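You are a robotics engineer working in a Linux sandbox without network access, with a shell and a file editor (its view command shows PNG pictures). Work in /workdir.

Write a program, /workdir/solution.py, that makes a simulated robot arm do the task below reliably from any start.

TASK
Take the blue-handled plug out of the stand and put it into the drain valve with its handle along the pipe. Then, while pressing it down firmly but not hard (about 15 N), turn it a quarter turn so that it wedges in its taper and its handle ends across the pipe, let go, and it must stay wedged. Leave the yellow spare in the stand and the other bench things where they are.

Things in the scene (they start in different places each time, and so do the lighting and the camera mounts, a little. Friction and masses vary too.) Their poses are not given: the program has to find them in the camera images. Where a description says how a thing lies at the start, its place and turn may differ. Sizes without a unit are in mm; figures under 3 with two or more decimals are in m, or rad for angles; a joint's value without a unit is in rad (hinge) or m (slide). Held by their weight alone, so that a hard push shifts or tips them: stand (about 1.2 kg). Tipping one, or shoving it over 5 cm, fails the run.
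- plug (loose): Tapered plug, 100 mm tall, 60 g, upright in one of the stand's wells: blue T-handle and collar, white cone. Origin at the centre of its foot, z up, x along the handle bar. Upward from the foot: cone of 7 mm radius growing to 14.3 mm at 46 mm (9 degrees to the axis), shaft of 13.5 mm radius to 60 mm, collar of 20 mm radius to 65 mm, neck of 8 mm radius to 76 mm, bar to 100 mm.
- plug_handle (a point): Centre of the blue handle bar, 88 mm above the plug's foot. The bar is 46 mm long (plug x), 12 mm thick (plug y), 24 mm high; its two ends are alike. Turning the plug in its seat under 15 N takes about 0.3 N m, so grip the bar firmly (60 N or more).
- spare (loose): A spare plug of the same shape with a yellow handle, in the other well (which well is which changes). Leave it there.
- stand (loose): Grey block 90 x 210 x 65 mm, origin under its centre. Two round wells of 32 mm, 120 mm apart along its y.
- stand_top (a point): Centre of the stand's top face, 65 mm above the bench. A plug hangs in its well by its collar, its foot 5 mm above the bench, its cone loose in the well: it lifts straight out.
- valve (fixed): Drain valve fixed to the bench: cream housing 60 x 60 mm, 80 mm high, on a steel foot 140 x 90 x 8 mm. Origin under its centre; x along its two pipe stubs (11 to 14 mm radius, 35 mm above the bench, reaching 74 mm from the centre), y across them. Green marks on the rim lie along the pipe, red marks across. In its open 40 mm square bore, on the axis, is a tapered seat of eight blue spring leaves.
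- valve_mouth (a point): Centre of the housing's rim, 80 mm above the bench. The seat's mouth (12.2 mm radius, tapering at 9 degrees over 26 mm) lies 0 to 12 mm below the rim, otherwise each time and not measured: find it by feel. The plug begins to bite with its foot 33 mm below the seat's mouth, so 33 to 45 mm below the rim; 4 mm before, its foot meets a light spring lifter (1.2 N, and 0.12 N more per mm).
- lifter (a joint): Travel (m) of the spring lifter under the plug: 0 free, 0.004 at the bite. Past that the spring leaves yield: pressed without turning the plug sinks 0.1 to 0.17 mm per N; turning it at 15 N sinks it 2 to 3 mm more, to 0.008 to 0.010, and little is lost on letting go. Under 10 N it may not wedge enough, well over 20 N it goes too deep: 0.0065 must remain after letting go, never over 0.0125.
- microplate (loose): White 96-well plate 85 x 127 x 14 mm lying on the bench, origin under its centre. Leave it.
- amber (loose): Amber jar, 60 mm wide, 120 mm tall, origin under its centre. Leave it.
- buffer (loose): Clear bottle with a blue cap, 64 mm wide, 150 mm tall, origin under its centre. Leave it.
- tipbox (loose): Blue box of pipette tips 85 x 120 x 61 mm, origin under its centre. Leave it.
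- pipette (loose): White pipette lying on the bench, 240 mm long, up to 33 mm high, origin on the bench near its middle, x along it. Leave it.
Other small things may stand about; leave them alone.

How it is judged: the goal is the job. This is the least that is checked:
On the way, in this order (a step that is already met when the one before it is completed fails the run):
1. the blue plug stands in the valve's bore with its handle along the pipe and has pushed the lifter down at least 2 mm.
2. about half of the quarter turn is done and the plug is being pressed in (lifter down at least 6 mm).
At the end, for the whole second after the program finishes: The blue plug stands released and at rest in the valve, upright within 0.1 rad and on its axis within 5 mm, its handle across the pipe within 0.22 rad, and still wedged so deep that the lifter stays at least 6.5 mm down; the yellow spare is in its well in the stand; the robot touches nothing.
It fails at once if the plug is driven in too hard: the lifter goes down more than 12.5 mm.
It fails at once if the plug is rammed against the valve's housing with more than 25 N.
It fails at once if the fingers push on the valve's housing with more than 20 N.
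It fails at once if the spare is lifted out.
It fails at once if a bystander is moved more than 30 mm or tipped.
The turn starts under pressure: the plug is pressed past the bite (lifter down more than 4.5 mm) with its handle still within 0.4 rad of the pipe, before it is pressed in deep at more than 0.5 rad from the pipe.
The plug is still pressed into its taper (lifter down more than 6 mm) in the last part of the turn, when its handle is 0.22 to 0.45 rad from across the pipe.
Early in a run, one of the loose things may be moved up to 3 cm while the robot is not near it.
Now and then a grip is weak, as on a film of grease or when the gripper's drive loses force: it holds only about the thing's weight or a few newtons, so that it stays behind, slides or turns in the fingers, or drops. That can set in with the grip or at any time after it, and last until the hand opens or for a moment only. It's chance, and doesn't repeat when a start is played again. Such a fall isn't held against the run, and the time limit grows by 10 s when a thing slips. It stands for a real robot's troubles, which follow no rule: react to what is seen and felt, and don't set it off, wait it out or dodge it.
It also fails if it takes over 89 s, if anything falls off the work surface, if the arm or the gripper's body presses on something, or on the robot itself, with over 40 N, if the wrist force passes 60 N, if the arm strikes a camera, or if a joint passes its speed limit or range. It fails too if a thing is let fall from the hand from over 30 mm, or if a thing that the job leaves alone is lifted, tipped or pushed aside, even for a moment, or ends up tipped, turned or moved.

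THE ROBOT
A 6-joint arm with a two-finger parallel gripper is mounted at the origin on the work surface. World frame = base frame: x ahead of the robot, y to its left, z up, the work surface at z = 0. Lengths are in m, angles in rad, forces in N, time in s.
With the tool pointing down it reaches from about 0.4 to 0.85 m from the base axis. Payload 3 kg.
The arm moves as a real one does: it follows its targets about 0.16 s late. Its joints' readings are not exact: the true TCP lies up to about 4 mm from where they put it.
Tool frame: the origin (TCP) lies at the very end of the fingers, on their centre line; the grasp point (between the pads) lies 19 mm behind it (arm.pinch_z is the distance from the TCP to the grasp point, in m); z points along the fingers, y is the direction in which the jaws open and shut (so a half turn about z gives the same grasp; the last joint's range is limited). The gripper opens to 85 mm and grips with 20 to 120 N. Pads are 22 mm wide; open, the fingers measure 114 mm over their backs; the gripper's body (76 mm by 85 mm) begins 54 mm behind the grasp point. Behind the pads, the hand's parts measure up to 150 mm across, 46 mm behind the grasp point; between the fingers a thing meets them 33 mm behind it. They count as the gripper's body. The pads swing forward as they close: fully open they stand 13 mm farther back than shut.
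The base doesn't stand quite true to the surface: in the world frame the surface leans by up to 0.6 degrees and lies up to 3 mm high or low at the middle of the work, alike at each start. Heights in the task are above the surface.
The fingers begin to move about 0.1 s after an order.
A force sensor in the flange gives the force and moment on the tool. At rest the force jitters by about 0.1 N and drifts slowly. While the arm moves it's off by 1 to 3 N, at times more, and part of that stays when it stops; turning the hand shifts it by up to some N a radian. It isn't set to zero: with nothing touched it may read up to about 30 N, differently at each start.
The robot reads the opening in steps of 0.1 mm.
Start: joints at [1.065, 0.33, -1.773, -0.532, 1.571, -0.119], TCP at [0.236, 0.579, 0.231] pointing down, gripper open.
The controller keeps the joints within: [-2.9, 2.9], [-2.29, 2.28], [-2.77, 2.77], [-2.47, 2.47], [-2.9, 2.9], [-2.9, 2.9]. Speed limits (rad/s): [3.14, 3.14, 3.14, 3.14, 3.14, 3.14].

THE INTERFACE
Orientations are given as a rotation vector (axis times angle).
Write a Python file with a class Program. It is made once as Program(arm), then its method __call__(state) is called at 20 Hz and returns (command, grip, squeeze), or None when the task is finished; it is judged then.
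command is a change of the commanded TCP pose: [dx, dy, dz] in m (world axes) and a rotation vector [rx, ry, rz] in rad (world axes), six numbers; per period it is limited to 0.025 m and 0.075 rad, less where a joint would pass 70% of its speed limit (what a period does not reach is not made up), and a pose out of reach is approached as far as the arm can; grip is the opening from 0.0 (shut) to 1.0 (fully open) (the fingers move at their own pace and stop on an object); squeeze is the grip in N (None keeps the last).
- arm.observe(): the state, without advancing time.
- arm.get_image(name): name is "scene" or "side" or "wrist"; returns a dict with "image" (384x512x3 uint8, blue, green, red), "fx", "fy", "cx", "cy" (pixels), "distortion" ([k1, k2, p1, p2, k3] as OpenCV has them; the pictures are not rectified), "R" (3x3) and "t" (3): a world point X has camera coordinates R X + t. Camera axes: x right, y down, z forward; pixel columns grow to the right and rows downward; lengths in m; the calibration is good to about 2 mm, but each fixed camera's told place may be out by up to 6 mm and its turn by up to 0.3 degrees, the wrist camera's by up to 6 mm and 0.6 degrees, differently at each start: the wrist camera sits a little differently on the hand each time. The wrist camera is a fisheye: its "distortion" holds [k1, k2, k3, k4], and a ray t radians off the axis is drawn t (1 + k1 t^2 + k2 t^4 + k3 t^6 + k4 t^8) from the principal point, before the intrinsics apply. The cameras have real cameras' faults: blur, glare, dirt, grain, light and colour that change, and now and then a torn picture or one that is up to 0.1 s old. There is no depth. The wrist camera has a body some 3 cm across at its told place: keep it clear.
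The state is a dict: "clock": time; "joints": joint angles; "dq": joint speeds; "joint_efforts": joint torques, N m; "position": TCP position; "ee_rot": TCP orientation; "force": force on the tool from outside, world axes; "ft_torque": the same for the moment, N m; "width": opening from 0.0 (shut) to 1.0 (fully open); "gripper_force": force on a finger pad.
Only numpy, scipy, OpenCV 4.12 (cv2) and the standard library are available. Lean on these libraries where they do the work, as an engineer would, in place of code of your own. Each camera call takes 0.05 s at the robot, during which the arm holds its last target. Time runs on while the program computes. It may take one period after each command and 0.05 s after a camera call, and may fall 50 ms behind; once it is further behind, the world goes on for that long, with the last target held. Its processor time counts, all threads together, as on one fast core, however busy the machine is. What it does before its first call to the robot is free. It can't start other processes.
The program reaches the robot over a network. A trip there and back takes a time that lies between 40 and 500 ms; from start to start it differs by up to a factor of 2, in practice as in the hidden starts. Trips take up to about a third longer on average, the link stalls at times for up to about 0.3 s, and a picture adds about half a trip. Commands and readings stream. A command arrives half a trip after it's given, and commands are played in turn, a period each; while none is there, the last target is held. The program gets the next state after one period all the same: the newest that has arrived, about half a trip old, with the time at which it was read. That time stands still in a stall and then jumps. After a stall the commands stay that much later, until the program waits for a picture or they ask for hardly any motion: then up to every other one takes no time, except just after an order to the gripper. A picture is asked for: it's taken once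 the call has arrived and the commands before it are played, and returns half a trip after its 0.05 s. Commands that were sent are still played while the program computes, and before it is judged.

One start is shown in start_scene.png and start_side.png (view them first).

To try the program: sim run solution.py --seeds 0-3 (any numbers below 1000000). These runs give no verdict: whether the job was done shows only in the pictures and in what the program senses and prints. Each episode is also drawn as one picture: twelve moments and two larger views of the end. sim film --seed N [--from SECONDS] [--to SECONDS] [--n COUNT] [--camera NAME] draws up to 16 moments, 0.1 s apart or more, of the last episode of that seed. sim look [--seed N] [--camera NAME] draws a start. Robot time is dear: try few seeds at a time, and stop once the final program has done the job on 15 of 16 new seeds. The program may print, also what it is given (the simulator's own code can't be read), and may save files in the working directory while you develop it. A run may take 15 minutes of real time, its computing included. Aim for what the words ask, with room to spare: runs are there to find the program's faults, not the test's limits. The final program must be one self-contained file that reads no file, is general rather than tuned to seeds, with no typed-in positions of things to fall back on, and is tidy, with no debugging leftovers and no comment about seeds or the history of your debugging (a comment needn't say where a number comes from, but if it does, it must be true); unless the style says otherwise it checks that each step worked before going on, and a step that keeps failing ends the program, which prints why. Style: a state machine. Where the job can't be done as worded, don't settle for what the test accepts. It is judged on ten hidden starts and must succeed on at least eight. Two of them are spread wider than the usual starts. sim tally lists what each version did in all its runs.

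View /workdir/start_scene.png

View /workdir/start_side.png

```bash
cd /workdir; ls -la; sim --help; sim run --help; sim look --help; sim film --help; nproc; python3 -V
```

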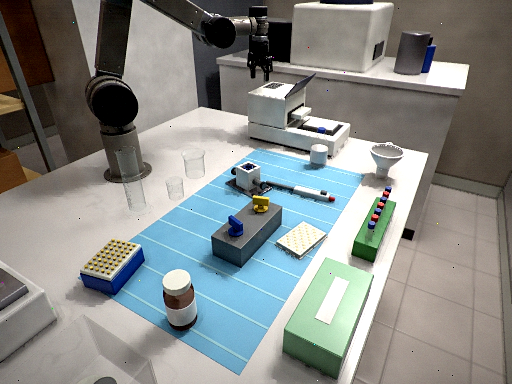

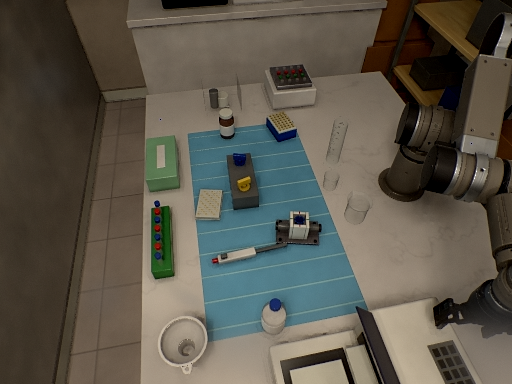

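```text
total 608
drwxr-xr-x  3 agent agent   4096 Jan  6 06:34 .
drwxr-xr-x 23 root  root    4096 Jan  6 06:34 ..
drwxr-xr-x  2 agent agent   4096 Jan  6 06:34 pics
-rw-r--r--  1 agent agent 338941 Jan  1  1970 start_scene.png
-rw-r--r--  1 agent agent 266922 Jan  1  1970 start_side.png
usage: sim [-h] {run,look,film,tally} ...

positional arguments:
  {run,look,film,tally}

options:
  -h, --help            show this help message and exit
usage: sim run [-h] [--seeds SEEDS] [--film] program

positional arguments:
  program

options:
  -h, --help     show this help message and exit
  --seeds SEEDS
  --film
usage: sim look [-h] [--seed SEED] [--camera CAMERA]

options:
  -h, --help       show this help message and exit
  --seed SEED
  --camera CAMERA
usage: sim film [-h] [--seed SEED] [--from START] [--to STOP] [--n N]
                [--camera CAMERA]

options:
  -h, --help       show this help message and exit
  --seed SEED
  --from START
  --to STOP
  --n N
  --camera CAMERA
4
Python 3.13.15
```

```bash
cd /workdir; for s in 1 2 3; do sim look --seed $s; done; sim look --seed 1 --camera wrist; ls pics; sim tally; python3 -c "import cv2, scipy; print(cv2.__version__, scipy.__version__)"; pip list 2>/dev/null
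```

```text
picture: /workdir/pics/look_1.png
picture: /workdir/pics/look_2.png
picture: /workdir/pics/look_3.png
picture: /workdir/pics/look_4.png
look_1.png
look_2.png
look_3.png
look_4.png
no runs yet
4.12.0 1.16.1
```

View /workdir/pics/look_1.png

View /workdir/pics/look_2.png

View /workdir/pics/look_3.png

View /workdir/pics/look_4.png

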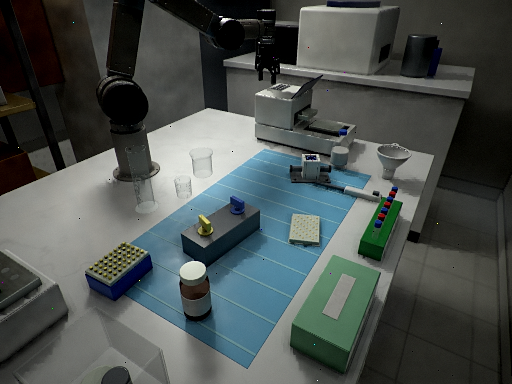

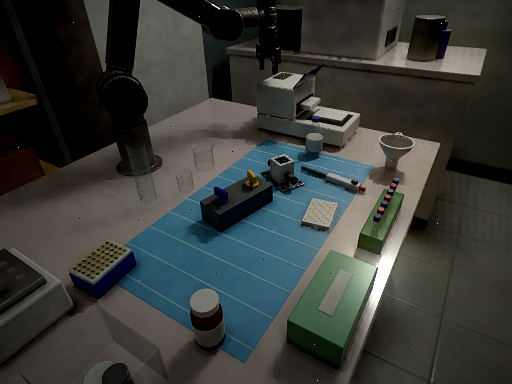

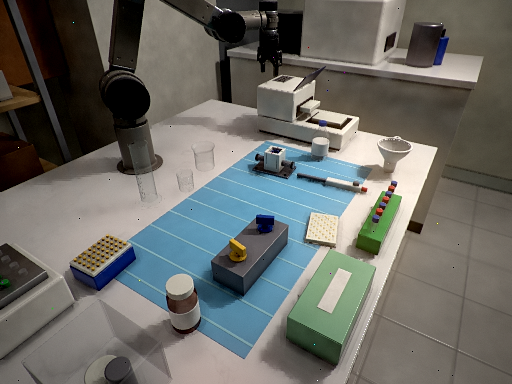

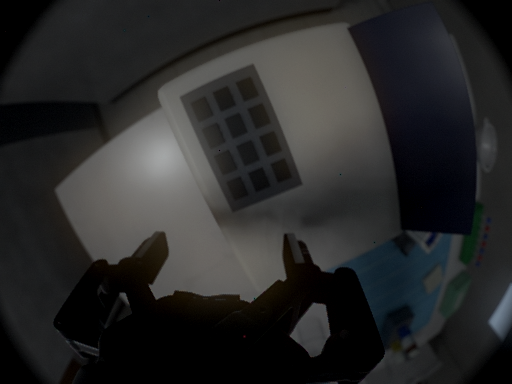

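```bash
cd /workdir; mkdir -p dev data; cat > dev/probe.py <<'E'
import numpy as np, pickle, time
class Program:
    def __init__(s, arm):
        s.arm=arm; s.n=0
        print([a for a in dir(arm) if not a.startswith('_')], arm.pinch_z)
    def __call__(s, st):
        s.n+=1
        if s.n==1:
            print(st)
            out={}
            for c in ('scene','side','wrist'):
                im=s.arm.get_image(c); out[c]=im
                print(c,{k:v for k,v in im.items() if k!='image'}, s.arm.observe()['clock'])
                print('pos',-np.array(im['R']).T@im['t'])
            out['st']=st
            pickle.dump(out,open('/workdir/data/probe.pkl','wb'))
        print(st['clock'])
        if s.n>6: return None
        return np.zeros(6),1.0,None
E
sim run dev/probe.py --seeds 1; ls data pics
```

```text
seed 1: ran (2.28 s)
  peaks (forces smoothed over 0.04 s; joint_speed as a share of its limit): {'wrist_N': 0.02, 'joint_speed': 0.0}
  printed:
    ['PlanningError', 'get_image', 'observe', 'pinch_z'] 0.0187
    {'clock': 0.0, 'joints': array([ 1.0651712 ,  0.33039772, -1.77327605, -0.53169091,  1.57080972,
           -0.11898596]), 'dq': array([-0.0001635 ,  0.00022779, -0.00075184,  0.00063543,  0.00110334,
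            0.00107002]), 'joint_efforts': array([-2.44616657e+00, -3.73761428e+01,  2.80760655e+01, -5.63936240e+00,
           -5.37202345e-03,  3.26308361e-03]), 'position': array([0.23555746, 0.57865813, 0.23072781]), 'ee_rot': array([ 2.60639935e+00,  1.75298668e+00, -1.66840175e-03]), 'force': array([ 1.11715338, -8.03287735, -3.52572232]), 'ft_torque': array([-0.07357237,  0.04022252, -0.09426199]), 'gripper_force': 0.0, 'width': 1.0006440281030444}
    scene {'fx': 332.0586666666667, 'fy': 332.0586666666667, 'cx': 255.5, 'cy': 191.5, 'distortion': array([-0.,  0.,  0.,  0.,  0.]), 'R': array([[ 0.85512205,  0.51842052,  0.00253994],
           [ 0.27017305, -0.44145175, -0.85564413],
           [-0.44246221,  0.73236638, -0.51755838]]), 't': array([-0.45216752, -0.07895686,  1.26040279])} 0.15
    pos [ 0.96567103 -0.72351935  0.58592153]
    side {'fx': 345.69066666666663, 'fy': 345.25333333333333, 'cx': 259.22266666666667, 'cy': 191.72933333333333, 'distortion': array([-0.0562 ,  0.06441,  0.0006 ,  0.00081, -0.02084]), 'R': array([[-0.97810177,  0.20807596, -0.00461757],
           [ 0.160592  ,  0.74040981, -0.65268945],
           [-0.13239009, -0.63913826, -0.75761148]]), 't': array([ 0.52678318, -0.02749639,  1.28093346])} 0.3583
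    pos [0.68924616 0.72944126 0.95493575]
    wrist {'fx': 212.11599999999999, 'fy': 212.38000000000002, 'cx': 252.66799999999998, 'cy': 190.9, 'distortion': array([-1.84e-02, -1.22e-03, -1.33e-03,  4.00e-05]), 'R': array([[ 0.92611373, -0.37724264, -0.00115898],
           [-0.35875388, -0.8816664 ,  0.30652899],
           [-0.11665764, -0.28346492, -0.95186062]]), 't': array([-0.0166264 ,  0.55350389,  0.57122056])} 0.5667
    pos [0.28060685 0.64365458 0.3740381 ]
    0.0
    0.6083
    0.6667
    0.7083
    0.7667
    0.8167
    0.8667
seed 1 drawn, picture: /workdir/pics/film_1_1.png
1 run
data:
probe.pkl

pics:
film_1_1.png
look_1.png
look_2.png
look_3.png
look_4.png
```

```bash
cd /workdir; for s in 1; do sim look --seed $s --camera side; done; cat > dev/tri.py <<'E'
import pickle, numpy as np, cv2
d=pickle.load(open('/workdir/data/probe.pkl','rb'))
def back(c,uv,z):
    K=np.array([[c['fx'],0,c['cx']],[0,c['fy'],c['cy']],[0,0,1]])
    n=cv2.undistortPoints(np.array([[uv]],float),K,c['distortion'])[0,0]
    r=c['R'].T@np.r_[n,1]; o=-c['R'].T@c['t']
    return o+r*(z-o[2])/r[2]
s=d['scene']
for n,uv,z in [('blue',(237,203),.093),('yellow',(204,221),.093),('valve',(311,157),.08),('mat',(248,367),0),('mat',(262,149),0),('mat',(371,176),0),('cyl',(147,210),0),('cyltop',(135,148),.2),('lid',(322,75),.22),('amber',(194,270),.12)]:
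    print(n,back(s,uv,z))
E
python3 dev/tri.py
```

```text
picture: /workdir/pics/look_5.png
blue [ 0.53271607 -0.10373907  0.093     ]
yellow [ 0.50833796 -0.21501517  0.093     ]
valve [0.57863099 0.29826046 0.08      ]
mat [ 0.77295949 -0.42909672  0.        ]
mat [0.30463096 0.42394598 0.        ]
mat [0.77193122 0.42352862 0.        ]
cyl [ 0.23404835 -0.16624985  0.        ]
cyltop [ 0.2171998  -0.15177478  0.2       ]
lid [0.34808214 0.94881711 0.22      ]
amber [ 0.61833988 -0.37940828  0.12      ]
```

```bash
cd /workdir; cat > dev/base.py <<'E'
import numpy as np, pickle, time
from scipy.spatial.transform import Rotation as Rot
def down(yaw): return Rot.from_euler('z',yaw)*Rot.from_rotvec([np.pi,0,0])
class Base:
    def __init__(s, arm):
        s.arm=arm; s.g=None; s.grip=1.0; s.sq=None; s.log=[]; s.pics=[]
    def __call__(s, st):
        s.st=st; 
        if s.g is None:
            s.p=st['position'].copy(); s.r=Rot.from_rotvec(st['ee_rot']); s.g=s.script()
        s.log.append((dict(st),s.p.copy(),s.r.as_rotvec()))
        try: p,r=next(s.g)
        except StopIteration:
            pickle.dump((s.log,s.pics),open('/workdir/data/%s_%d.pkl'%(s.name,time.time()*1000%1e9),'wb')); return None
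        c=np.r_[p-s.p,(r*s.r.inv()).as_rotvec()]; s.p=p; s.r=r
        return c,s.grip,s.sq
    def wait(s,t):
        for _ in range(int(t*20)): yield s.p,s.r
    def move(s,p,r,v=.3,w=1.0):
        p=np.array(p,float);p0=s.p.copy();r0=s.r;dr=(r*r0.inv()).as_rotvec()
        n=int(np.ceil(20*max(.4,1.5*np.linalg.norm(p-p0)/v,1.5*np.linalg.norm(dr)/w)))
        for i in range(1,n+1):
            u=i/n;u=u*u*(3-2*u)
            yield p0+u*(p-p0),Rot.from_rotvec(u*dr)*r0
    def pic(s,tag,cams=('wrist',)):
        for c in cams:
            im=s.arm.get_image(c); s.pics.append((tag,c,im,s.arm.observe(),s.p.copy(),s.r.as_rotvec()))
E
cat > dev/e1_body.py <<'E'
class Program(Base):
    name='e1'
    def script(s):
        s.pic('start',('scene','side'))
        yield from s.move(s.p+[0,0,.05],s.r)
        yield from s.move([.55,.2,.26],down(0)); yield from s.wait(.5); s.pic('ov1',('wrist','scene','side'))
        yield from s.move([.55,-.1,.26],down(0)); yield from s.wait(.5); s.pic('ov2')
        for name,c in (('plug',(.533,-.104)),('valve',(.579,.298))):
            for z,yaw in ((.17,0),(.125,0),(.125,1.57)):
                yield from s.move([*c,z],down(yaw)); yield from s.wait(.5); s.pic(name)
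            if name=='plug':
                s.grip=0; yield from s.wait(1.2); s.pic('shut'); s.grip=1
                yield from s.move([*c,.2],down(1.57))
E
cat dev/base.py dev/e1_body.py > dev/e1.py; sim run dev/e1.py --seeds 1; ls data
cat > dev/mont.py <<'E'
import pickle,sys,cv2,numpy as np
def mont(ims,out,cols=3,scale=1):
    ims=[cv2.resize(i,None,fx=scale,fy=scale,interpolation=cv2.INTER_CUBIC) for i in ims]
    while len(ims)%cols: ims.append(ims[0]*0)
    cv2.imwrite(out,np.vstack([np.hstack(ims[i:i+cols]) for i in range(0,len(ims),cols)]))
if __name__=='__main__':
    log,pics=pickle.load(open(sys.argv[1],'rb'))[:2]
    mont([p[2]['image'] for p in pics if p[1]=='wrist'],'/workdir/pics/m.png')
E
python3 dev/mont.py data/e1_*.pkl
```

View /workdir/pics/m.png

```text
seed 1: ran (22.67 s)
  peaks (forces smoothed over 0.04 s; joint_speed as a share of its limit): {'wrist_N': 1.48, 'joint_speed': 0.45}
seed 1 drawn, picture: /workdir/pics/film_2_1.png
1 run
e1_217472827.pkl
probe.pkl
```

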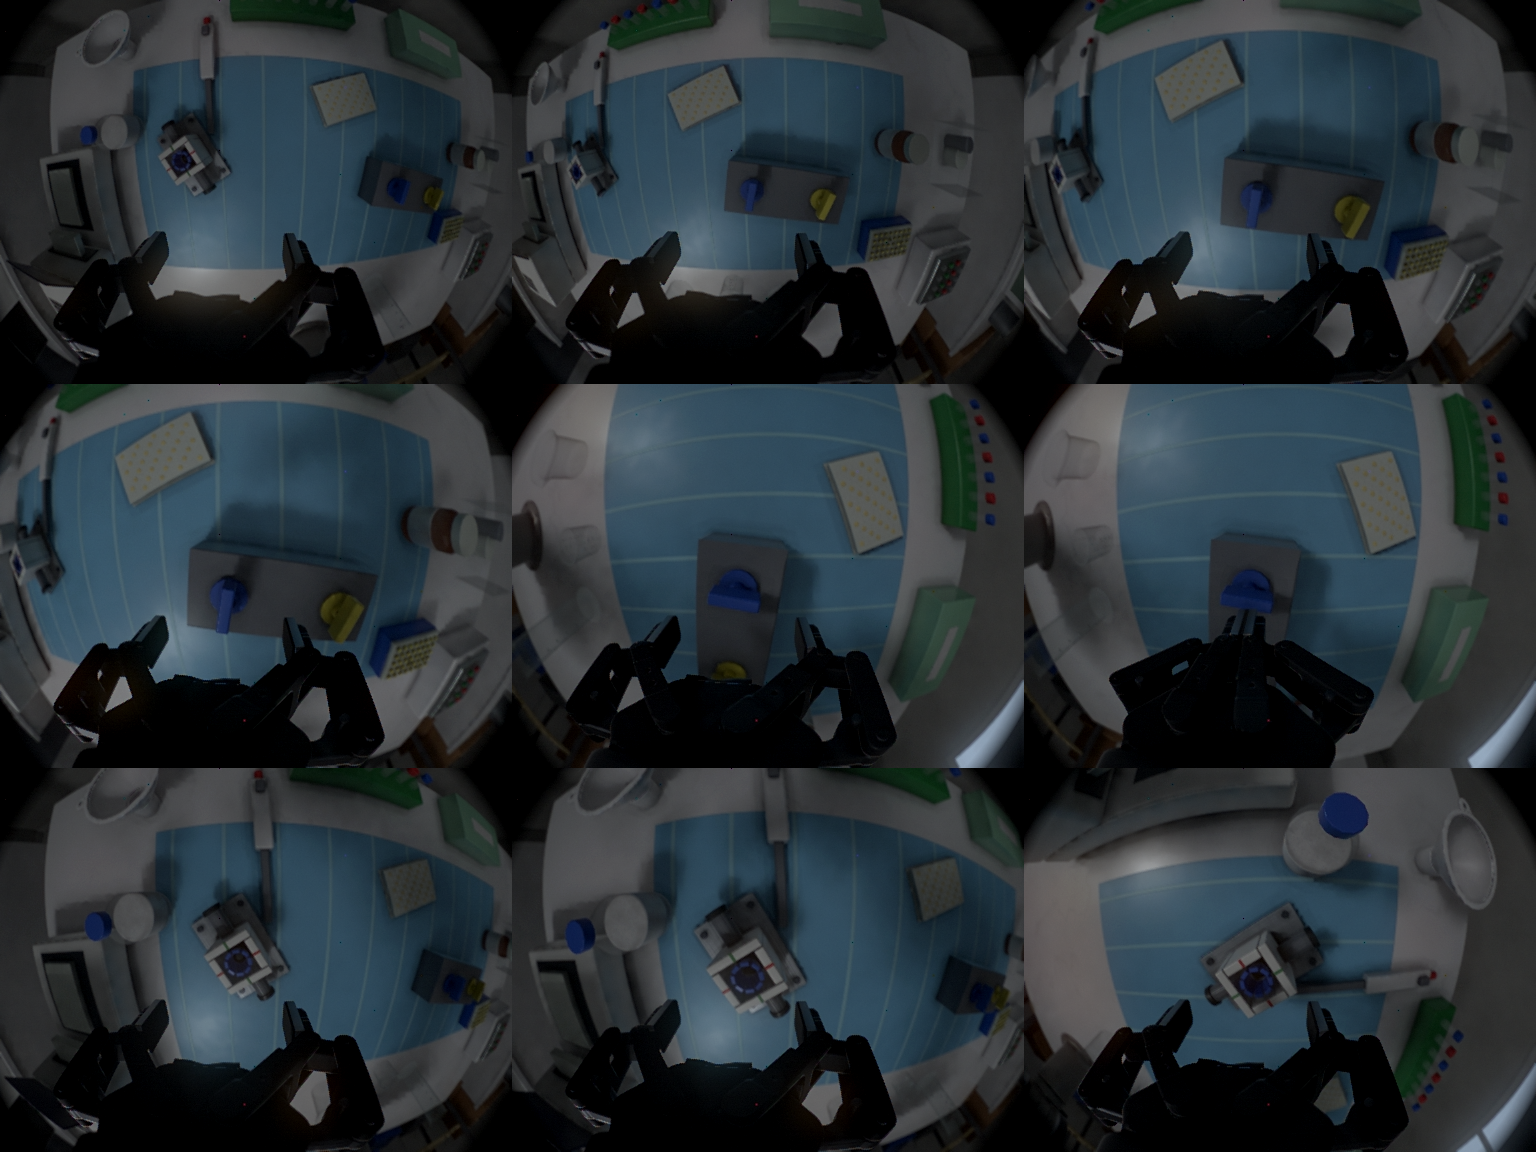

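```bash
cd /workdir; cat > dev/z.py <<'E'
import pickle,sys,cv2,numpy as np,glob
from mont import mont
log,pics=pickle.load(open(glob.glob('/workdir/data/e1_*')[0],'rb'))
w=[p[2]['image'] for p in pics if p[1]=='wrist']
def crop(i,c,h=55): return np.clip(i[c[1]-h:c[1]+h,c[0]-h:c[0]+h].astype(float)*2,0,255).astype(np.uint8)
sc=[p[2]['image'] for p in pics if p[1]!='wrist']
mont([crop(w[0],(185,160)),crop(w[7],(235,205)),crop(w[8],(235,215)),crop(w[3],(228,215)),crop(w[4],(225,210)),crop(w[5],(225,220)),crop(sc[0],(310,165))//2,crop(sc[0],(230,215))//2,crop(sc[1],(260,230),55)],'/workdir/pics/m.png',3,4.5)
for st,p,r in log[::6]: print(round(st['clock'],2),np.round((st['position']-p)*1e3,1),np.round(st['force'],2),np.round(st['ft_torque'],3),round(st['width'],3),round(st['gripper_force'],1))
E
cd dev; python3 z.py
```

View /workdir/pics/m.png

```text
0.0 [0. 0. 0.] [ 1.12 -8.03 -3.53] [-0.074  0.04  -0.094] 1.001 0.0
0.66 [ -0.1  -0.2 -40.6] [ 1.65 -7.53 -5.25] [-0.111  0.037 -0.106] 1.001 0.0
0.95 [-5.4  7.4 -8.9] [ 1.17 -7.27 -2.93] [-0.083  0.039 -0.087] 1.001 0.0
1.26 [-24.4  31.9   4.8] [ 0.99 -6.75 -3.2 ] [-0.073  0.047 -0.109] 1.001 0.0
1.56 [-39.   47.4   3.2] [ 0.26 -7.47 -3.29] [-0.067  0.044 -0.109] 1.001 0.0
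1.86 [-47.7  58.2   3.9] [-0.47 -7.49 -1.31] [-0.06   0.049 -0.096] 1.001 0.0
2.16 [-50.8  62.    4.1] [-0.29 -7.65 -4.38] [-0.075  0.061 -0.122] 1.001 0.0
2.46 [-48.   58.5   4.1] [-2.   -8.82 -4.09] [-0.039  0.08  -0.144] 1.001 0.0
2.75 [-43.7  48.1   3.5] [-2.35 -8.84 -2.85] [-0.054  0.083 -0.138] 1.001 0.0
3.06 [-27.8  28.6   2.5] [-3.57 -8.9  -3.94] [-0.059  0.067 -0.128] 1.001 0.0
3.34 [-6.9  7.2  1.1] [-3.9  -8.18 -4.16] [-0.043  0.061 -0.151] 1.001 0.0
3.65 [-0.2  0.4  0.5] [-3.29 -7.65 -4.08] [-0.024  0.067 -0.125] 1.001 0.0
4.62 [ 0.2 14.   0.6] [-3.54 -7.41 -4.22] [-0.03   0.098 -0.133] 1.001 0.0
4.91 [ 2.3 54.6  0. ] [-3.83 -7.61 -4.11] [ 0.009  0.069 -0.147] 1.001 0.0
5.22 [ 1.9 74.9  0.5] [-3.41 -6.73 -3.83] [-0.001  0.075 -0.121] 1.001 0.0
5.52 [ 2.  73.9  0.6] [-3.35 -7.55 -2.64] [-0.036  0.074 -0.115] 1.001 0.0
5.82 [ 0.2 48.3  0.6] [-3.93 -7.91 -4.21] [-0.042  0.061 -0.151] 1.001 0.0
6.12 [-0.5  7.5  1.4] [-3.64 -8.2  -3.68] [-0.058  0.072 -0.142] 1.001 0.0
6.42 [0.6 0.1 1.3] [-4.06 -7.66 -3.58] [-0.031  0.077 -0.134] 1.001 0.0
6.93 [ 8.8  2.2 44.8] [-3.8  -7.44 -3.27] [-0.029  0.099 -0.135] 1.001 0.0
7.22 [ 9.8  1.1 40.4] [-3.65 -8.79 -4.71] [-0.022  0.07  -0.139] 1.001 0.0
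7.53 [ 1.9 -0.3  3.3] [-3.78 -8.01 -3.69] [-0.027  0.073 -0.138] 1.001 0.0
8.05 [ 0.3  0.1 14.9] [-3.04 -8.09 -3.01] [-0.041  0.076 -0.156] 1.001 0.0
8.35 [ 0.5  0.  24.4] [-4.41 -8.09 -3.28] [-0.027  0.078 -0.146] 1.001 0.0
8.65 [0.2 0.1 1.5] [-3.72 -7.92 -3.5 ] [-0.02   0.075 -0.151] 1.001 0.0
9.18 [0.2 0.1 0.6] [-3.55 -8.06 -3.17] [-0.026  0.056 -0.135] 1.001 0.0
9.47 [0.2 0.1 0.6] [-3.27 -8.33 -3.37] [-0.028  0.085 -0.158] 1.001 0.0
9.78 [0.2 0.1 0.6] [-3.7  -8.63 -2.87] [-0.036  0.083 -0.131] 1.001 0.0
10.07 [0.2 0.1 0.6] [-1.25 -8.75 -3.09] [-0.05   0.052 -0.145] 1.001 0.0
10.38 [0.2 0.1 0.6] [-0.4  -8.73 -3.11] [-0.066  0.056 -0.129] 1.001 0.0
10.68 [0.2 0.1 0.6] [ 0.03 -8.71 -3.36] [-0.086  0.051 -0.125] 1.001 0.0
10.97 [0.2 0.1 0.6] [ 1.83 -7.56 -2.47] [-0.064  0.035 -0.106] 1.001 0.0
11.28 [0.2 0.1 0.6] [ 1.99 -6.86 -3.36] [-0.084  0.021 -0.075] 1.001 0.0
11.57 [0.2 0.1 0.6] [ 2.48 -6.66 -3.54] [-0.099  0.019 -0.052] 1.001 0.0
11.88 [0.2 0.1 0.6] [ 2.29 -6.84 -3.69] [-0.108  0.01  -0.079] 1.001 0.0
12.39 [-0.4 -0.4  0.1] [ 2.43 -6.75 -3.31] [-0.074 -0.003 -0.073] 0.947 0.0
12.69 [-0.4 -0.1 -0.1] [ 2.02 -6.3  -2.54] [-0.077  0.004 -0.064] 0.438 0.0
12.99 [-0.5 -0.1 -0.1] [ 2.16 -6.38 -2.69] [-0.083  0.003 -0.07 ] 0.0 0.0
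13.29 [-0.5 -0.1 -0.1] [ 1.98 -6.42 -2.7 ] [-0.075 -0.001 -0.063] 0.0 0.0
13.79 [ -0.4  -0.1 -51.2] [ 2.75 -6.57 -5.  ] [-0.106 -0.002 -0.062] 0.041 0.0
14.09 [ -0.1  -4.9 -21.5] [ 2.79 -6.15 -2.5 ] [-0.104  0.002 -0.072] 0.564 0.0
14.4 [ -3.8 -32.7   0.8] [ 1.99 -6.93 -3.04] [-0.124  0.012 -0.076] 0.999 0.0
14.69 [ -5.  -55.3   5.4] [ 2.24 -7.94 -3.48] [-0.111  0.023 -0.073] 1.001 0.0
15.0 [ -7.  -66.3   7.9] [ 1.84 -9.03 -2.42] [-0.094  0.027 -0.104] 1.001 0.0
15.29 [ -8.4 -72.6   7. ] [-0.66 -8.11 -4.07] [-0.083  0.039 -0.13 ] 1.001 0.0
15.53 [ -8.8 -82.9   8.2] [-1.13 -8.14 -3.57] [-0.059  0.054 -0.129] 1.001 0.0
15.9 [ -4.6 -64.1   9. ] [-2.   -8.74 -4.92] [-0.067  0.1   -0.149] 1.001 0.0
16.19 [ -1.8 -42.2   7.5] [-3.28 -8.4  -3.97] [-0.019  0.071 -0.144] 1.001 0.0
16.5 [  1.7 -10.8   5.2] [-3.61 -8.03 -3.78] [-0.014  0.081 -0.143] 1.001 0.0
16.8 [ 1.  -1.2  2. ] [-3.61 -8.41 -3.47] [-0.036  0.077 -0.142] 1.001 0.0
17.32 [-0.1  0.5 30.4] [-3.16 -8.27 -3.16] [-0.027  0.091 -0.136] 1.001 0.0
17.62 [ 2.1  1.1 14. ] [-4.03 -7.61 -4.44] [-0.031  0.071 -0.154] 1.001 0.0
17.92 [0.8 0.6 1.6] [-3.09 -7.68 -3.16] [-0.044  0.08  -0.142] 1.001 0.0
18.43 [0.3 0.1 0.6] [-3.59 -8.37 -3.16] [-0.025  0.092 -0.142] 1.001 0.0
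18.74 [0.2 0.1 0.6] [-3.2  -8.59 -3.4 ] [-0.029  0.07  -0.146] 1.001 0.0
19.03 [0.2 0.  0.5] [-3.01 -8.54 -3.36] [-0.037  0.086 -0.156] 1.001 0.0
19.34 [0.3 0.  0.6] [-1.41 -8.38 -3.66] [-0.061  0.078 -0.132] 1.001 0.0
19.64 [0.2 0.1 0.5] [-1.24 -8.88 -2.98] [-0.056  0.049 -0.107] 1.001 0.0
19.94 [0.2 0.1 0.6] [ 0.95 -8.18 -3.13] [-0.072  0.037 -0.122] 1.001 0.0
20.23 [0.2 0.1 0.6] [ 1.63 -6.68 -3.61] [-0.086  0.012 -0.061] 1.001 0.0
20.54 [0.2 0.1 0.6] [ 2.79 -6.78 -2.57] [-0.078  0.012 -0.087] 1.001 0.0
20.84 [0.2 0.1 0.6] [ 2.3  -6.94 -3.25] [-0.085 -0.    -0.065] 1.001 0.0
```

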